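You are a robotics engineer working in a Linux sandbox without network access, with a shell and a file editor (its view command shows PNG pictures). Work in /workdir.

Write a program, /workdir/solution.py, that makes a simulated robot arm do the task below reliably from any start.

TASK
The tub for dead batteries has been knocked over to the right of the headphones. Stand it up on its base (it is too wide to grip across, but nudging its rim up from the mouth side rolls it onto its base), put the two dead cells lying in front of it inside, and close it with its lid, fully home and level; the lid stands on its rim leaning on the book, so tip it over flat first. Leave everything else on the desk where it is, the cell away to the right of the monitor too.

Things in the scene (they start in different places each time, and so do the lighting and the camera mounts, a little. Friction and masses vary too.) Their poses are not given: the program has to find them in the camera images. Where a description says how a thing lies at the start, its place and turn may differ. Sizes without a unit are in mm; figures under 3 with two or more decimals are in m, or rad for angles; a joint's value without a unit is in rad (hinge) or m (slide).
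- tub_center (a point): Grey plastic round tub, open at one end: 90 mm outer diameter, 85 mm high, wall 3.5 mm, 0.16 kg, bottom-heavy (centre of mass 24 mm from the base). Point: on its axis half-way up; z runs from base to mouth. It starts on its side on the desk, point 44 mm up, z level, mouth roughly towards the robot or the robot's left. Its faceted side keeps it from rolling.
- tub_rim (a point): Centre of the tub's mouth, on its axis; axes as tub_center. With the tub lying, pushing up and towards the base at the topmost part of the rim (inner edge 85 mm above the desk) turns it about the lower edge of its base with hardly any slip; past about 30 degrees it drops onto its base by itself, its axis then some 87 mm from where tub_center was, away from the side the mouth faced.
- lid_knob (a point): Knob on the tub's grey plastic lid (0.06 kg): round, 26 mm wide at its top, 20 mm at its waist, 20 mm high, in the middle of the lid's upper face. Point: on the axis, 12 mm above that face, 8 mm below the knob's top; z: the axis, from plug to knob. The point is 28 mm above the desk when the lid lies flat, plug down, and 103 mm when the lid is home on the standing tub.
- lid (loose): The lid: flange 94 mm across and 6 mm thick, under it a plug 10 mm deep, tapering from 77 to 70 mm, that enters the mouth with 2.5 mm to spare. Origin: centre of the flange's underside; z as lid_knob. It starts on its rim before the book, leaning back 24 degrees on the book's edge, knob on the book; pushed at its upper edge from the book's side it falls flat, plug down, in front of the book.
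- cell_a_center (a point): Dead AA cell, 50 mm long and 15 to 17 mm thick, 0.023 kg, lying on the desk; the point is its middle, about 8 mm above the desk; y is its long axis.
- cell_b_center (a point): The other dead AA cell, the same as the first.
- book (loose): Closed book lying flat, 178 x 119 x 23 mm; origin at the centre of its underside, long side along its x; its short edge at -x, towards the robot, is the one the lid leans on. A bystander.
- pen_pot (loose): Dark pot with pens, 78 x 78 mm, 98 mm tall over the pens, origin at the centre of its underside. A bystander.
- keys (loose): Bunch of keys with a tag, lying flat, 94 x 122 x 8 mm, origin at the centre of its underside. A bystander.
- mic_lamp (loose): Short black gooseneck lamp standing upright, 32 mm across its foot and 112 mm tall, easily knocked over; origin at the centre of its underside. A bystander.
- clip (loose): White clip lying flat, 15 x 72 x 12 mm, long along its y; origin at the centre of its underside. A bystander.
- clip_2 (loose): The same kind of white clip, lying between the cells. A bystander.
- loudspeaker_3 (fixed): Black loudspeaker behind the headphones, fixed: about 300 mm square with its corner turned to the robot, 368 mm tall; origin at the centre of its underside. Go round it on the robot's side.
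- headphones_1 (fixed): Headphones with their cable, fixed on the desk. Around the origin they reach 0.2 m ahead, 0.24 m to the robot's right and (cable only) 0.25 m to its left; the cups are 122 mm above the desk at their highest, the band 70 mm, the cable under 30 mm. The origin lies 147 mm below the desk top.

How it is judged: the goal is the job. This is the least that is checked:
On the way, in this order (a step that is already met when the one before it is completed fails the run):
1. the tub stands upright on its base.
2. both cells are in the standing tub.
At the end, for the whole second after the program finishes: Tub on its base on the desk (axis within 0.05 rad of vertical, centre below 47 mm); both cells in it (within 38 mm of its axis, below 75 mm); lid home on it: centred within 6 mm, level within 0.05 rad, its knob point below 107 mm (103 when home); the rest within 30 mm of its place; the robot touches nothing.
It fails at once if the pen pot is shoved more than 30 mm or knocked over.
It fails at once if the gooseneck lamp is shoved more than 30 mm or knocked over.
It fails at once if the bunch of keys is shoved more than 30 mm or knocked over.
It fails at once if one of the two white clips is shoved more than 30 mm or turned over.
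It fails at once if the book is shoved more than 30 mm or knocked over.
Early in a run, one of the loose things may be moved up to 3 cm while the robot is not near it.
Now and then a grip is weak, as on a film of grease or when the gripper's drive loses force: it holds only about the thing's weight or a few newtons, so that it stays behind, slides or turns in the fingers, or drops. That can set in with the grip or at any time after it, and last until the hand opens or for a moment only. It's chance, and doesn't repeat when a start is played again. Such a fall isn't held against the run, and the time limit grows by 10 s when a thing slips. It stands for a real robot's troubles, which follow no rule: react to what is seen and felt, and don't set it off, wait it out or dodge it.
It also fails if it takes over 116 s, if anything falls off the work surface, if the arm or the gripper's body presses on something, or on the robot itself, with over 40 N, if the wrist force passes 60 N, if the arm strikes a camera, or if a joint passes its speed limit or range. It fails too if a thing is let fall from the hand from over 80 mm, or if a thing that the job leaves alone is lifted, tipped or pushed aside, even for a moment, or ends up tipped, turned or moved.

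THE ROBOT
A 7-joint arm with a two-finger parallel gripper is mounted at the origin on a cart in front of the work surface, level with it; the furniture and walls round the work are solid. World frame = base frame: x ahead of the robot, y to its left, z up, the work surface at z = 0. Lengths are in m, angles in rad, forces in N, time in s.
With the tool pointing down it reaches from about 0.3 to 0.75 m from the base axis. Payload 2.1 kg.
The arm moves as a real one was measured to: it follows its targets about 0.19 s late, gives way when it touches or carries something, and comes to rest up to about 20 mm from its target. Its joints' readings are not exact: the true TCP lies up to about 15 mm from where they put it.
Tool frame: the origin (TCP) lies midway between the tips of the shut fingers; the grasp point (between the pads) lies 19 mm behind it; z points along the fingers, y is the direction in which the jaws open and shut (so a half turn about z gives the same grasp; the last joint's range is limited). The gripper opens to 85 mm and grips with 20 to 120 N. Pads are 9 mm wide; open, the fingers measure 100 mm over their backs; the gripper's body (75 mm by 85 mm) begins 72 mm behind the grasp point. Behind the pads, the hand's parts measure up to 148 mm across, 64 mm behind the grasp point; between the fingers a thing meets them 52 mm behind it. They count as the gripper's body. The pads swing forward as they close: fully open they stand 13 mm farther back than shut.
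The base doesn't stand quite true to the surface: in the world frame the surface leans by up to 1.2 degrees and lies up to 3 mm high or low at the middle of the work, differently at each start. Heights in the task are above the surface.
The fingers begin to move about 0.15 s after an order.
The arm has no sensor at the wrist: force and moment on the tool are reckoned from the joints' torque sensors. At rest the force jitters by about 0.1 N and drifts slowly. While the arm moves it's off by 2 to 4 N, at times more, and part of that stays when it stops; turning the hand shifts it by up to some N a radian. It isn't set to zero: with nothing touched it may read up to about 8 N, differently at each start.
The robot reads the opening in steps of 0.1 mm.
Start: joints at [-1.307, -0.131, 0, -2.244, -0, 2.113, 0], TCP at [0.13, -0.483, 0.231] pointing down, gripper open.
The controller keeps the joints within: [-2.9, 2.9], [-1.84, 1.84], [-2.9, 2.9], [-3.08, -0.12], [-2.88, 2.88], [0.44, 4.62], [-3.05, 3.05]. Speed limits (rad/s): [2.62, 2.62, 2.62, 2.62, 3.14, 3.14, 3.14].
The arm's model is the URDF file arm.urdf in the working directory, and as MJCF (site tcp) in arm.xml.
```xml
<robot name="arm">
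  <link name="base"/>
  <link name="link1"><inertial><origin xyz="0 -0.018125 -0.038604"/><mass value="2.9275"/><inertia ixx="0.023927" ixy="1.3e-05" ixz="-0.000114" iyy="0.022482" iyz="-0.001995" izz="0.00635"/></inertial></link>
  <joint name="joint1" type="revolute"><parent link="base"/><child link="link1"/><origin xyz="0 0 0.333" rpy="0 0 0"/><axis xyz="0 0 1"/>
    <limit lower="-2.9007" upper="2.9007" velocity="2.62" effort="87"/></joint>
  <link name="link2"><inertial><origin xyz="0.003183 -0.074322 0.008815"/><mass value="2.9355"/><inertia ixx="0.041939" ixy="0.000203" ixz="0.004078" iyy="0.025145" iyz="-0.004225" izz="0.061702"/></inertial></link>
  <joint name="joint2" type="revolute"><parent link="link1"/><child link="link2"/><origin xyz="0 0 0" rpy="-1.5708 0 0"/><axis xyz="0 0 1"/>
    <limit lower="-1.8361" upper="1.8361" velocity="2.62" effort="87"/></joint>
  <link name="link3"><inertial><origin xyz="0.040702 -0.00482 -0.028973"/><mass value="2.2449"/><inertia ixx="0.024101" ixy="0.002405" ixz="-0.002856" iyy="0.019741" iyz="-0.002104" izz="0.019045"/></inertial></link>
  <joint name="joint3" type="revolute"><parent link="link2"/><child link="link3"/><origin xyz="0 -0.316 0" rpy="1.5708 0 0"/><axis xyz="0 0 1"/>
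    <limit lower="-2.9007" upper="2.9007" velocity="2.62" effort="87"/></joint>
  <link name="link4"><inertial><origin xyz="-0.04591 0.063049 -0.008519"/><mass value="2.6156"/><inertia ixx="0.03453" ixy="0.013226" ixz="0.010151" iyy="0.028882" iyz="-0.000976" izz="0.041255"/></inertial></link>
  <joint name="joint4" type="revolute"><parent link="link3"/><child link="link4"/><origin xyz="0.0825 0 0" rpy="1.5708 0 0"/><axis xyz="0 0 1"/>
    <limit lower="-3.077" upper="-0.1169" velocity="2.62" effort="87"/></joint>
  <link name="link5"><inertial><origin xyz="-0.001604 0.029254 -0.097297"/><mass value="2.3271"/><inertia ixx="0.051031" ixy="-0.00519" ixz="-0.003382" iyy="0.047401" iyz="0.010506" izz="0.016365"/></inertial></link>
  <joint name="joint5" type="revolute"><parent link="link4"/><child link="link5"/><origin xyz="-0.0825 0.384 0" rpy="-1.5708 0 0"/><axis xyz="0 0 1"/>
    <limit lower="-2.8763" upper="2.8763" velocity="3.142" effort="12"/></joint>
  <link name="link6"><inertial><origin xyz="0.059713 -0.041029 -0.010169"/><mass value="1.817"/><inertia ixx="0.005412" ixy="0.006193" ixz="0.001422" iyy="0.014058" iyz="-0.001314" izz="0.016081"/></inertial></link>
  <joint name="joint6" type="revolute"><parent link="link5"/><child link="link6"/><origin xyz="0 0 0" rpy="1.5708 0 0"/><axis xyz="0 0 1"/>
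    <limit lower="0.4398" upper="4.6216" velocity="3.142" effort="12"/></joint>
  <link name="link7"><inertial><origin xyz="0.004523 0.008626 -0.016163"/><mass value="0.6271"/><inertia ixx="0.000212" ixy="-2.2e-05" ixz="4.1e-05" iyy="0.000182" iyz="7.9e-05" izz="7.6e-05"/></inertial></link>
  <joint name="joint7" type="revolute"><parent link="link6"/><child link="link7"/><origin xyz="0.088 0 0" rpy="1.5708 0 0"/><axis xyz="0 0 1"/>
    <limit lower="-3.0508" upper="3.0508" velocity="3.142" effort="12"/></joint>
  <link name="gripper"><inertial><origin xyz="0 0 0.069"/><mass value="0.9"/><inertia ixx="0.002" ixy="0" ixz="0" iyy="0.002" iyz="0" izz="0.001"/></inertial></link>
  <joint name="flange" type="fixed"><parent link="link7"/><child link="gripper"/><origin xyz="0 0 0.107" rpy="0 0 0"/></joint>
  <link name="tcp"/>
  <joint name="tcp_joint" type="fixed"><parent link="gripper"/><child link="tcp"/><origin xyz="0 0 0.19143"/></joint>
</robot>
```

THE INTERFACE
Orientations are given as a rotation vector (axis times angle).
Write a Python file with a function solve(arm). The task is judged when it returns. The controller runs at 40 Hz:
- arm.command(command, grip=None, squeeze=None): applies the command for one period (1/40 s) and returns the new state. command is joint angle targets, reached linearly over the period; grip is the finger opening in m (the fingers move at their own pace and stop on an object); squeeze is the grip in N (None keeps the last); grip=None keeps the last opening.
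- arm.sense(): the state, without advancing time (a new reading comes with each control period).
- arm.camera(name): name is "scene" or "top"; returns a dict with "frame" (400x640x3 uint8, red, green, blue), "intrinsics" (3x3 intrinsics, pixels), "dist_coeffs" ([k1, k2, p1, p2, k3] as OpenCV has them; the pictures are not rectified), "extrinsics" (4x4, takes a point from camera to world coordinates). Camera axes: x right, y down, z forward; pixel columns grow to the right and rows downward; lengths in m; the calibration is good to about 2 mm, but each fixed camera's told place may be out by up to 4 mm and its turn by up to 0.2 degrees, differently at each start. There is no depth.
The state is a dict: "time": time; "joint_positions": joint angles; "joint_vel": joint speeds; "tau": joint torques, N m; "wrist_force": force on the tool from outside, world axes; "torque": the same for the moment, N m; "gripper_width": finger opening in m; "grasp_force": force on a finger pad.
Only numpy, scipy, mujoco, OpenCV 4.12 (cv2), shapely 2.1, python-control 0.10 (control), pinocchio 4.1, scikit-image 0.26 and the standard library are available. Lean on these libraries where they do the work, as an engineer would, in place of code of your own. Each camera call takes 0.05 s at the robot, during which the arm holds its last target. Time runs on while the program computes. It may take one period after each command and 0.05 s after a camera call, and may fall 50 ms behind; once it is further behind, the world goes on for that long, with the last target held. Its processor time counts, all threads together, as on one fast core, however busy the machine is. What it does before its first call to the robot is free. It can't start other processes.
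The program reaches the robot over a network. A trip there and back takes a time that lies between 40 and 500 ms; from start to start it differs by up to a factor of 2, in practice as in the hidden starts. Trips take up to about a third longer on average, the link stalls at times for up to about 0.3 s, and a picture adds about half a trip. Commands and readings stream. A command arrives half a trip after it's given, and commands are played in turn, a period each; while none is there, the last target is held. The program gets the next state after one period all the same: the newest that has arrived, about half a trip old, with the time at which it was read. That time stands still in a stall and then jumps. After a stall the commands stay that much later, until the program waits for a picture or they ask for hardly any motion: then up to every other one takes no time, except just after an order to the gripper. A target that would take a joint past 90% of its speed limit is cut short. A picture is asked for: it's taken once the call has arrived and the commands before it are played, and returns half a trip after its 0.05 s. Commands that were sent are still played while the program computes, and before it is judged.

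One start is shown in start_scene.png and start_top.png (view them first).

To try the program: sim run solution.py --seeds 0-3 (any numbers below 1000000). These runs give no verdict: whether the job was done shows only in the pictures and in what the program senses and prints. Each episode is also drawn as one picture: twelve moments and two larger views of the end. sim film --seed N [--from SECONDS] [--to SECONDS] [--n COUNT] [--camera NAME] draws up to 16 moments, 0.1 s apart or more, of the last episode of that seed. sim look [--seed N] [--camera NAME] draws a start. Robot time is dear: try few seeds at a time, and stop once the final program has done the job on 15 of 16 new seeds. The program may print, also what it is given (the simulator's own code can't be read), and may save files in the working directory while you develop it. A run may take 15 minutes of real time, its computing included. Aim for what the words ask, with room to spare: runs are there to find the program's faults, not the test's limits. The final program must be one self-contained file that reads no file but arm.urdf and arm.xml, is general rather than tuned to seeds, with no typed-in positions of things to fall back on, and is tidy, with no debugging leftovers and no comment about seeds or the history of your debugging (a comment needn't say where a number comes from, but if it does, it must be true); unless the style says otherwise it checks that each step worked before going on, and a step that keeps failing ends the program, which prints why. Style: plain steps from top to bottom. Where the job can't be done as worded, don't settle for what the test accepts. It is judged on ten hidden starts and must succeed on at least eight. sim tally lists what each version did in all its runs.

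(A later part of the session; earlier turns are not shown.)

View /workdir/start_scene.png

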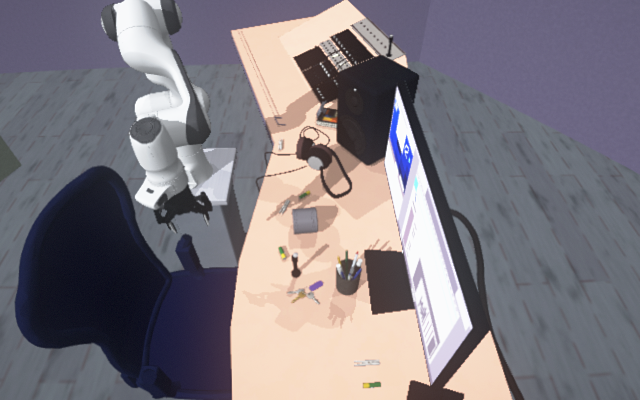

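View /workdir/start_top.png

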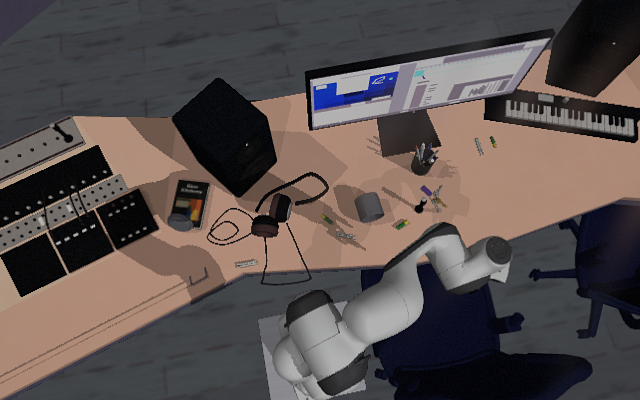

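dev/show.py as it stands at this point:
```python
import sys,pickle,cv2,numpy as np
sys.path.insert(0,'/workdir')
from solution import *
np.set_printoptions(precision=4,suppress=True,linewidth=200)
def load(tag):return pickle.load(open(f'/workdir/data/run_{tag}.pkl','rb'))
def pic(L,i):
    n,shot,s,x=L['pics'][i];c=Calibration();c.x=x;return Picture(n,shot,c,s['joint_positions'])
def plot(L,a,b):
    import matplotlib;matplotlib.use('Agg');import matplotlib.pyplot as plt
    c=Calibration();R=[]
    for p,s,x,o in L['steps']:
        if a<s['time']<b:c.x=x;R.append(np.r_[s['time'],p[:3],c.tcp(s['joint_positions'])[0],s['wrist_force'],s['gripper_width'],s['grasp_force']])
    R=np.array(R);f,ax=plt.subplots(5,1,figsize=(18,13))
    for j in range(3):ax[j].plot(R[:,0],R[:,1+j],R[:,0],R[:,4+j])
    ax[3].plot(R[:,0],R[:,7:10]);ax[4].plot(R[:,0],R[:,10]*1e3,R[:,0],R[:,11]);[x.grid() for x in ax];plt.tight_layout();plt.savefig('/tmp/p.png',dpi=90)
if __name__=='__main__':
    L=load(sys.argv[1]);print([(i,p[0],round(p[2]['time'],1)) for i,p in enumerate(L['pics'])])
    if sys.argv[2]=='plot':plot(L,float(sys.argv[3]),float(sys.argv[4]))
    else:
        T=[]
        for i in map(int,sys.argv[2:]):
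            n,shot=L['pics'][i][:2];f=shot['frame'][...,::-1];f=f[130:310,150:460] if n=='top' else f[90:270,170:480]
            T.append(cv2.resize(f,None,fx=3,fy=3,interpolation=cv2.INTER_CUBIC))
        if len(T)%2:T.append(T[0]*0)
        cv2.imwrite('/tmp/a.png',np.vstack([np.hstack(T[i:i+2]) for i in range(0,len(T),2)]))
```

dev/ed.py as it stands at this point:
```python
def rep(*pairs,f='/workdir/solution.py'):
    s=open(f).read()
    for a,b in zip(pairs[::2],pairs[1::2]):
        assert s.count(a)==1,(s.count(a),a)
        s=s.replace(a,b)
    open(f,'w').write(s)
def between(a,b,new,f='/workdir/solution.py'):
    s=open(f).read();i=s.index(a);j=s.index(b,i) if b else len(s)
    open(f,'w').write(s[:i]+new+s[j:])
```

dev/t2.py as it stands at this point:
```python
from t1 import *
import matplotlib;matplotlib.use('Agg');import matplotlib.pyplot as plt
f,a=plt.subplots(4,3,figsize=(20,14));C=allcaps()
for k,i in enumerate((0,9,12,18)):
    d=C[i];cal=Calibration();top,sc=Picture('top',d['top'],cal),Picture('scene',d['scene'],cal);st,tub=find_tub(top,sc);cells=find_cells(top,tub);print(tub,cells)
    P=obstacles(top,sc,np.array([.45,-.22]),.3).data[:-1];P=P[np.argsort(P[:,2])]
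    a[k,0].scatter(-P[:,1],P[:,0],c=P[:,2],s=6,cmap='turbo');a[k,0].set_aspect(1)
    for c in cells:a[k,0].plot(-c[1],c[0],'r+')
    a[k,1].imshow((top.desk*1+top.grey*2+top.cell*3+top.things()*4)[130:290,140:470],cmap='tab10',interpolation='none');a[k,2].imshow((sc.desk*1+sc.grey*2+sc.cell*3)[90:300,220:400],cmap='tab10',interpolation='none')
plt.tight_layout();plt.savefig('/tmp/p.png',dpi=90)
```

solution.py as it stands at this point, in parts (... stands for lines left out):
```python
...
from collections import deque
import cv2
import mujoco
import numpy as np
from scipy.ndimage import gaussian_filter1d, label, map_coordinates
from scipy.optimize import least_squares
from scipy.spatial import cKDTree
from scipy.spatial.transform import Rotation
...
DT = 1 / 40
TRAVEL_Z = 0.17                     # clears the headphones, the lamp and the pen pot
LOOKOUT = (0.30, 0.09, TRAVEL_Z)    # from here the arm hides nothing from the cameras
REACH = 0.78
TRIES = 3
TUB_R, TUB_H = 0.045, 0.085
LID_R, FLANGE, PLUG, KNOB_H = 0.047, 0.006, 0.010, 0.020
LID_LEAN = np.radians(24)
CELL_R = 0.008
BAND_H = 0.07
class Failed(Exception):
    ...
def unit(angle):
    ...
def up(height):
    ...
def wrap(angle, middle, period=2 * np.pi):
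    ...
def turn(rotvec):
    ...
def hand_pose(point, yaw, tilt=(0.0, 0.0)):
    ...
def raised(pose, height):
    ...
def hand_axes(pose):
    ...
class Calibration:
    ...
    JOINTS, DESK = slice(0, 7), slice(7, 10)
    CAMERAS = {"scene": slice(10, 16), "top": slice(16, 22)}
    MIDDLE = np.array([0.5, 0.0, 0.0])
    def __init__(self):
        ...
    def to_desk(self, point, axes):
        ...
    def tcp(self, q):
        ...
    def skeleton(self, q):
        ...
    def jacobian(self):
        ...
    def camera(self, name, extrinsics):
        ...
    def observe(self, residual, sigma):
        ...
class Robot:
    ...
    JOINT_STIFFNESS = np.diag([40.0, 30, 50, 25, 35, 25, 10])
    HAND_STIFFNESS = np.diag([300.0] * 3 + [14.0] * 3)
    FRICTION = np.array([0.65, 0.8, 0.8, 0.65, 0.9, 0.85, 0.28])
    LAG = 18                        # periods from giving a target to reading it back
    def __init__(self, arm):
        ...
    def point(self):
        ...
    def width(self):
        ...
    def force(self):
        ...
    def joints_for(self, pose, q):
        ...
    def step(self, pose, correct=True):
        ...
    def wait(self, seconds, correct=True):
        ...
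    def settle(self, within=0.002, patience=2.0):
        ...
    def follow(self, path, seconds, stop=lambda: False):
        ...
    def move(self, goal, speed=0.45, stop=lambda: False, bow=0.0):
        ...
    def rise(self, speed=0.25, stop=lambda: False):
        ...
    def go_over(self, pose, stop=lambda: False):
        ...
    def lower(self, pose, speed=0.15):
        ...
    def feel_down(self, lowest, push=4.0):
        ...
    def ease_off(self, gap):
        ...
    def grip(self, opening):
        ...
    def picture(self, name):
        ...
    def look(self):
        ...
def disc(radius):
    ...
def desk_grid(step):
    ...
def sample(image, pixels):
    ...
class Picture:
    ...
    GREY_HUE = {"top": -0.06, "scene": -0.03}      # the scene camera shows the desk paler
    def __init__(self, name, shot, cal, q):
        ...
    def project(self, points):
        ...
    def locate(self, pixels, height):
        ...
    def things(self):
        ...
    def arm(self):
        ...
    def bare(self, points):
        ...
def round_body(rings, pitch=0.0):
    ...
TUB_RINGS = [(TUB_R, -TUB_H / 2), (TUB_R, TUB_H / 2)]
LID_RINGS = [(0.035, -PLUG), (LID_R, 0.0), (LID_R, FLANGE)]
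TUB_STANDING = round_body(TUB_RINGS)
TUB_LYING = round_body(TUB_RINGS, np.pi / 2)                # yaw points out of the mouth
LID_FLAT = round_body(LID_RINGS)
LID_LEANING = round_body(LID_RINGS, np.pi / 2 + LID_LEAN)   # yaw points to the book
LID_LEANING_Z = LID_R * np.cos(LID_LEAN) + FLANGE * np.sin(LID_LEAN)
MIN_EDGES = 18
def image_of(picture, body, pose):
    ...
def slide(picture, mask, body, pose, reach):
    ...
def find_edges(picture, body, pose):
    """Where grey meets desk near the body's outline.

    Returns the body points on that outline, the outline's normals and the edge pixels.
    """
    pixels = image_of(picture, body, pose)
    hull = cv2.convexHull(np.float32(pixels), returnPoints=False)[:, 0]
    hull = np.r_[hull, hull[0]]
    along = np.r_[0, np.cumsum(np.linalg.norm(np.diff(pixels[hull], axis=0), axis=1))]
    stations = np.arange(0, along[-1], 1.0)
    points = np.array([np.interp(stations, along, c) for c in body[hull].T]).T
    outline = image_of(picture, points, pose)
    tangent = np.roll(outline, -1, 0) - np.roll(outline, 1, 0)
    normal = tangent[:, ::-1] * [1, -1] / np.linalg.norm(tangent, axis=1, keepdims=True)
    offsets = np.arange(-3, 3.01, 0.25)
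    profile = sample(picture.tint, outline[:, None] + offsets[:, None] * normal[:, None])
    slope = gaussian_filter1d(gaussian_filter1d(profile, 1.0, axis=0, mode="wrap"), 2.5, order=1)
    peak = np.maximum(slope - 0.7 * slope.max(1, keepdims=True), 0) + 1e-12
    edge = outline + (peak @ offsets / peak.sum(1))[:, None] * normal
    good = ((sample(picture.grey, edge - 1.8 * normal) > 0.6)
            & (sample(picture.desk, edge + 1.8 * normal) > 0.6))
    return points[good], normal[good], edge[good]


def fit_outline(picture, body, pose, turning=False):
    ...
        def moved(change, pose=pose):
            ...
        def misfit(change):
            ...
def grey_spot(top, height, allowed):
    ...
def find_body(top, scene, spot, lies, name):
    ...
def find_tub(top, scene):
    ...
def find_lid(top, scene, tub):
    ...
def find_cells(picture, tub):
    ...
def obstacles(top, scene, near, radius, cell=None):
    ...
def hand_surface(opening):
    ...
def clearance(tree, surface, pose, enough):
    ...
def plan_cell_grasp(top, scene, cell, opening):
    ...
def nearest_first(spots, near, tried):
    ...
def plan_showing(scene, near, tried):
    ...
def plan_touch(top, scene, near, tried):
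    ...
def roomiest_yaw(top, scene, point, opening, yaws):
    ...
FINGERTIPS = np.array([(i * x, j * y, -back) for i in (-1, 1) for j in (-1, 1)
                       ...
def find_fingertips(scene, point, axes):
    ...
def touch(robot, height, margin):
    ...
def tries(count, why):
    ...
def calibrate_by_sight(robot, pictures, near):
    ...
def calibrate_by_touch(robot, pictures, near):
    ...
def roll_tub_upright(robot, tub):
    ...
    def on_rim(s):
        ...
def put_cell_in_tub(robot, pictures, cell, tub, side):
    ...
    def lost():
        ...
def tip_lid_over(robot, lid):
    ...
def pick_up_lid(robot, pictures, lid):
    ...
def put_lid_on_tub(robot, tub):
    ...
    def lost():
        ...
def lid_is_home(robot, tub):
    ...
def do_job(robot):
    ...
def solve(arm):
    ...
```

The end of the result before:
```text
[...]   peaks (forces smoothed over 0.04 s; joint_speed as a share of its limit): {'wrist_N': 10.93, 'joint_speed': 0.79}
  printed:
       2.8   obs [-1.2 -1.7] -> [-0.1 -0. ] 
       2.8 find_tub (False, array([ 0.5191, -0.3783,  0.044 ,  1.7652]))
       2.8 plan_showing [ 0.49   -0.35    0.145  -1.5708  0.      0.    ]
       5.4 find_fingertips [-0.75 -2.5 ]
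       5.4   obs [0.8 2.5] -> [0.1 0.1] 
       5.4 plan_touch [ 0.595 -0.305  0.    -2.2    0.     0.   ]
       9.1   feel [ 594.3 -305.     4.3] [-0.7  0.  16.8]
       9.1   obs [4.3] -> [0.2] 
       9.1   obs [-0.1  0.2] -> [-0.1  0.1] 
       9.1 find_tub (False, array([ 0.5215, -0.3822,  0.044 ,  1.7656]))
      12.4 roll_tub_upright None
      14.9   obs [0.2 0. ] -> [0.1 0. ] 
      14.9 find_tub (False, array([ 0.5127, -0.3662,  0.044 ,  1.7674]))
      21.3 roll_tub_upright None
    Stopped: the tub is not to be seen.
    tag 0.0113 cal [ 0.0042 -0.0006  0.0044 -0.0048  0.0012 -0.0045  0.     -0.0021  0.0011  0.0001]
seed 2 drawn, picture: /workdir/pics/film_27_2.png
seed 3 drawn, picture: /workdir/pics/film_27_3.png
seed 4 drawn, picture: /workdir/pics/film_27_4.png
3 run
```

```bash
cd /workdir/dev; python - <<'E'
from show import *
import matplotlib;matplotlib.use('Agg');import matplotlib.pyplot as plt
f,a=plt.subplots(3,4,figsize=(22,15))
for k,(tag,i,c) in enumerate((('-0.0310',-2,(.42,-.3,0)),('0.0113',-2,(.52,-.45,0)),('-0.0425',-2,(.5,-.38,0)))):
    L=load(tag)
    for j in(0,1):
        P=pic(L,i+j);u=P.project(np.array(c)).astype(int);w=np.s_[u[1]-50:u[1]+40,u[0]-45:u[0]+45]
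        a[k,2*j].imshow(L['pics'][i+j][1]['frame'][w]);a[k,2*j+1].imshow((P.desk*1+P.grey*2+P.cell*3+P.things()*4)[w],cmap='tab10',vmin=0,vmax=9)
plt.tight_layout();plt.savefig('/tmp/p.png',dpi=80)
E
```

View /tmp/p.png

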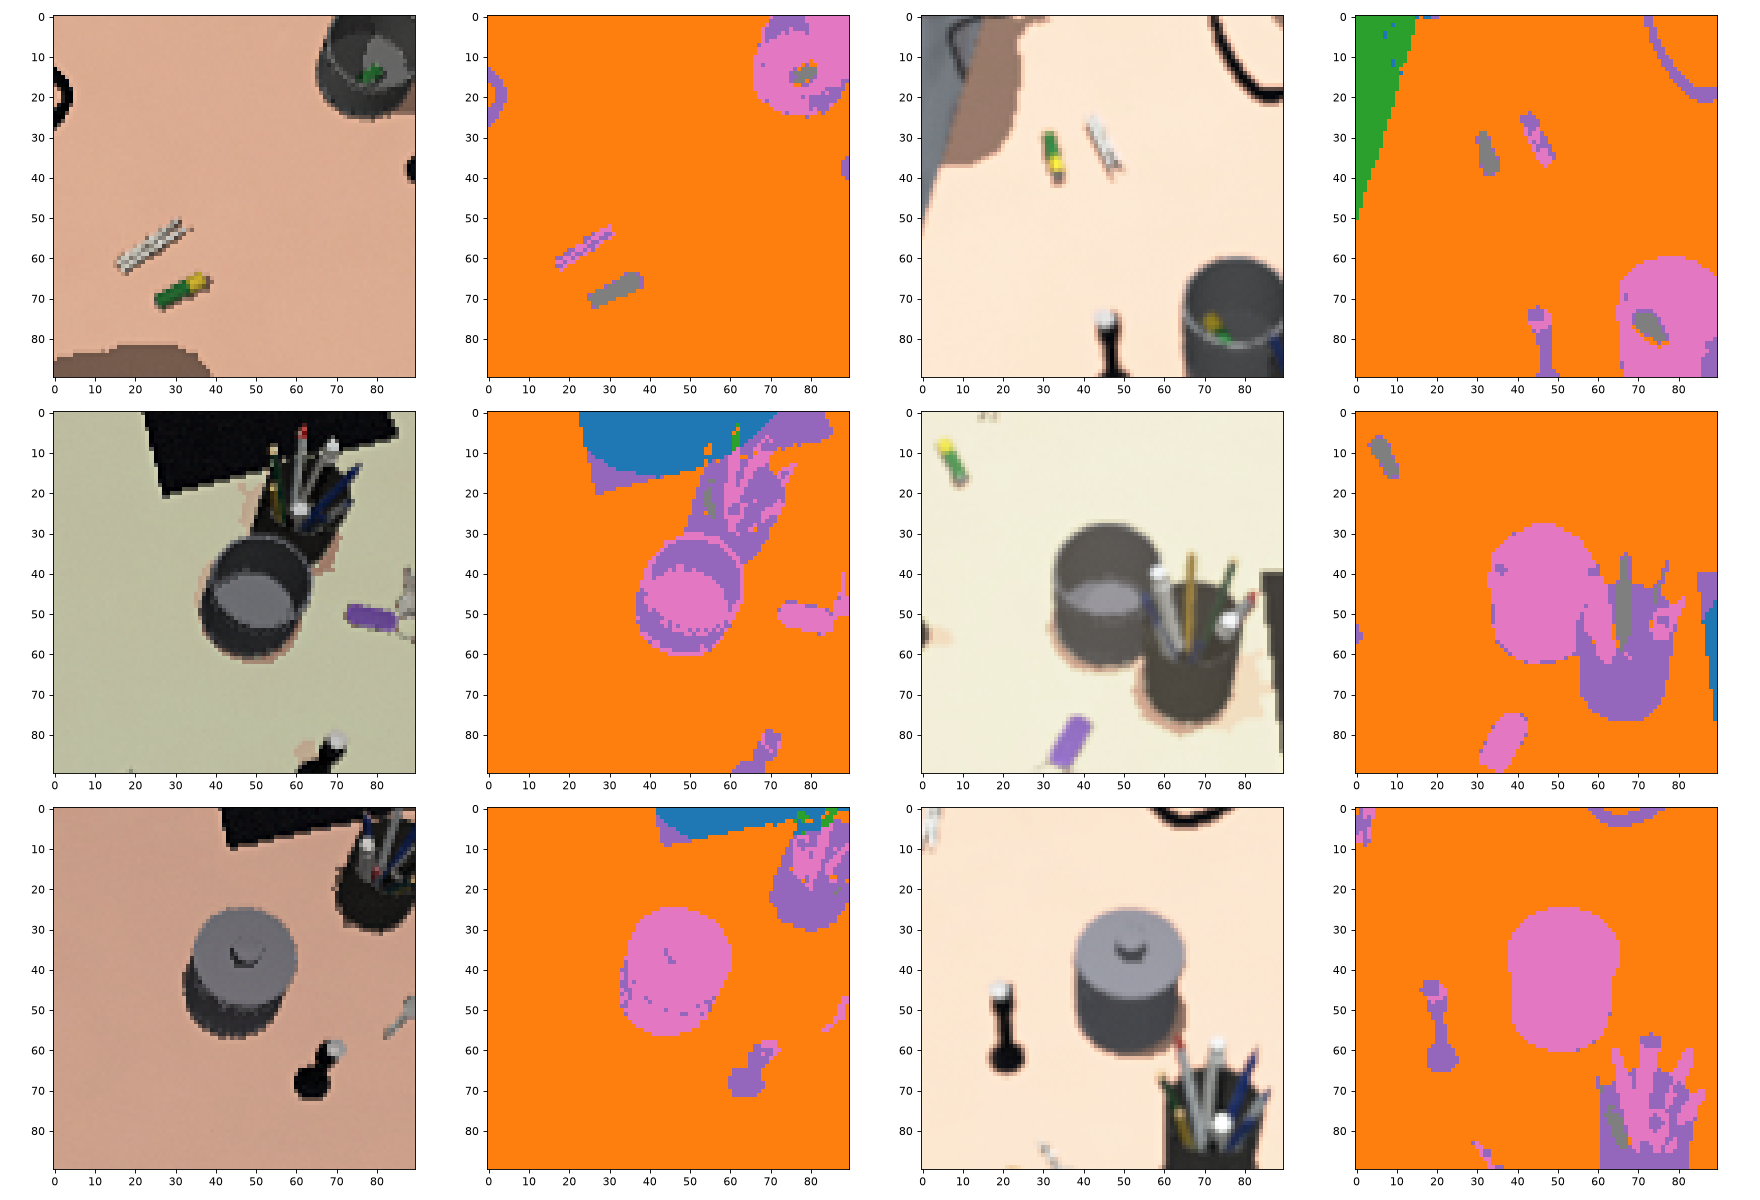

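```bash
cd /workdir/dev; python - <<'E'
from ed import *
rep('''    profile = sample(picture.tint,''','''    profile = sample(FEAT(picture),''','''(sample(picture.grey, edge - 1.8 * normal) > 0.6)''','''(sample(~picture.desk if body is TUB_STANDING else picture.grey, edge - 1.8 * normal) > 0.6)''','TRIES = 3\n','FEAT=lambda p:p.tint\n')
E
cat > t5.py <<'E'
from show import *
import solution as S,glob
feats={'tint':lambda p:p.tint,'warm':lambda p:p.warmth,'mix':lambda p:(p.tint+p.warmth)/2,'light':lambda p:p.light,'loglight':lambda p:np.log(p.light.clip(0)+.15)}
guess={'-0.0114':(.593,-.331),'0.0175':(.503,-.25),'-0.0310':None,'-0.0425':(.52,-.382),'0.0113':(.53,-.455)}
for tag in guess:
  L=load(tag);tops=[i for i,p in enumerate(L['pics']) if p[0]=='top']
  S.FEAT=feats['tint'];t,s=pic(L,0),pic(L,1);s.cal=t.cal;st,tub=find_tub(t,s);cal=t.cal
  g=guess[tag] or tub[:2]-.087*unit(tub[3])[:2]
  i=tops[1] if tag=='-0.0310' else tops[2]
  T,Sc=pic(L,i),pic(L,i+1);T.cal=Sc.cal=cal
  for n,f in feats.items():
    S.FEAT=f;o=[]
    for a,b,body,p in((t,s,TUB_LYING,tub),(T,Sc,TUB_STANDING,np.r_[g,.0425,0])):
        if body is TUB_STANDING:p=slide(a,~a.desk,body,p,10)[1]
        n1,p1=fit_outline(a,body,p,body is TUB_LYING);n2,p2=fit_outline(b,body,p1);o+=[n1,n2,(p1[:2]*1e3).round(1),(p2[:2]*1e3).round(1),((p1-p2)[:2]*1e3).round(1)]
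    print(tag,n.ljust(8),*o)
E
python t5.py
```

```text
-0.0114 tint     101 92 [ 489. -285.] [ 488.8 -284.9] [ 0.1 -0.1] 89 98 [ 593.6 -328.3] [ 592.3 -326.9] [ 1.3 -1.4]
-0.0114 warm     94 91 [ 488.3 -285.9] [ 489.2 -285.2] [-0.9 -0.7] 92 96 [ 592.1 -328.1] [ 592.  -327.5] [ 0.1 -0.6]
-0.0114 mix      101 94 [ 488.8 -285.2] [ 489. -285.] [-0.2 -0.2] 92 97 [ 592.6 -328.1] [ 592.1 -327.3] [ 0.5 -0.9]
-0.0114 light    79 88 [ 488.4 -285.2] [ 488.9 -284.8] [-0.5 -0.3] 79 79 [ 591.  -327.8] [ 591.6 -328.9] [-0.5  1.1]
-0.0114 loglight 74 87 [ 488.5 -285.4] [ 489.  -284.8] [-0.5 -0.6] 79 85 [ 591.  -327.9] [ 591.7 -328.5] [-0.7  0.6]
0.0175 tint     97 96 [ 404.8 -225.6] [ 405.  -225.7] [-0.2  0.1] 89 91 [ 503.8 -244.5] [ 503.3 -243.7] [ 0.5 -0.8]
0.0175 warm     101 93 [ 404.8 -225.5] [ 404.9 -226.2] [-0.   0.7] 92 91 [ 503.1 -244.1] [ 503.1 -244.7] [0.  0.6]
0.0175 mix      101 96 [ 404.8 -225.5] [ 404.9 -226. ] [-0.1  0.5] 92 90 [ 503.4 -244.3] [ 503.2 -244.4] [0.2 0.1]
0.0175 light    88 51 [ 404.6 -225.4] [ 404.5 -227.5] [0.1 2.1] 77 84 [ 502.2 -243.7] [ 502.9 -245.7] [-0.7  2. ]
0.0175 loglight 98 69 [ 404.8 -225.4] [ 404.2 -227.6] [0.6 2.2] 80 88 [ 502.5 -243.7] [ 502.8 -245.7] [-0.3  1.9]
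-0.0310 tint     95 103 [ 490.3 -375.5] [ 490.2 -375.5] [0.2 0. ] 69 83 [ 529.3 -451.3] [ 528.3 -450. ] [ 0.9 -1.3]
-0.0310 warm     94 107 [ 490.1 -376. ] [ 490.  -375.6] [ 0.1 -0.4] 75 82 [ 527.7 -450.9] [ 527.7 -450.6] [-0.  -0.3]
-0.0310 mix      97 105 [ 490.1 -375.7] [ 490.  -375.6] [ 0.1 -0.2] 75 82 [ 528.1 -451.1] [ 527.9 -450.4] [ 0.2 -0.7]
-0.0310 light    89 107 [ 490.  -376.2] [ 489.9 -375.5] [ 0.2 -0.7] 70 77 [ 526.7 -449.9] [ 527.  -451.4] [-0.3  1.5]
-0.0310 loglight 91 106 [ 490.1 -376.3] [ 489.9 -375.4] [ 0.1 -0.9] 66 78 [ 526.7 -450. ] [ 527.3 -451.6] [-0.5  1.6]
-0.0425 tint     97 92 [ 443.4 -335.8] [ 443.4 -335.9] [-0.1  0.1] 83 98 [ 517.5 -384.9] [ 515.2 -380.6] [ 2.4 -4.3]
-0.0425 warm     96 84 [ 443.4 -335.5] [ 443.9 -336.5] [-0.5  1. ] 91 97 [ 516.4 -384. ] [ 515.1 -381.8] [ 1.3 -2.3]
-0.0425 mix      97 89 [ 443.4 -335.6] [ 443.7 -336.2] [-0.3  0.7] 93 97 [ 516.8 -384.4] [ 515.1 -381.3] [ 1.7 -3. ]
-0.0425 light    85 68 [ 443.3 -335.4] [ 444.2 -336.8] [-0.9  1.4] 85 90 [ 514.9 -383. ] [ 515.  -383.3] [-0.1  0.3]
-0.0425 loglight 80 79 [ 443.8 -335.6] [ 444.4 -336.9] [-0.7  1.3] 81 89 [ 514.9 -383. ] [ 515.1 -383.2] [-0.2  0.3]
0.0113 tint     93 94 [ 519.1 -378.3] [ 519.2 -378.3] [-0. -0.] 70 77 [ 519.3 -455. ] [ 519.3 -452.3] [ 0.  -2.7]
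0.0113 warm     91 98 [ 518.3 -378.6] [ 519.  -378.5] [-0.7 -0.1] 76 78 [ 518.2 -454.3] [ 519.2 -452.6] [-1.  -1.6]
0.0113 mix      92 97 [ 518.5 -378.5] [ 519.1 -378.4] [-0.6 -0.1] 76 78 [ 518.6 -454.5] [ 519.3 -452.5] [-0.7 -2. ]
0.0113 light    91 72 [ 518.2 -379.1] [ 519.  -379.2] [-0.7  0.1] 68 78 [ 516.9 -453.2] [ 518.4 -453.5] [-1.5  0.2]
0.0113 loglight 92 85 [ 518.4 -379.5] [ 519.1 -378.8] [-0.7 -0.7] 69 79 [ 517.2 -453.1] [ 518.6 -452.9] [-1.4 -0.2]
```

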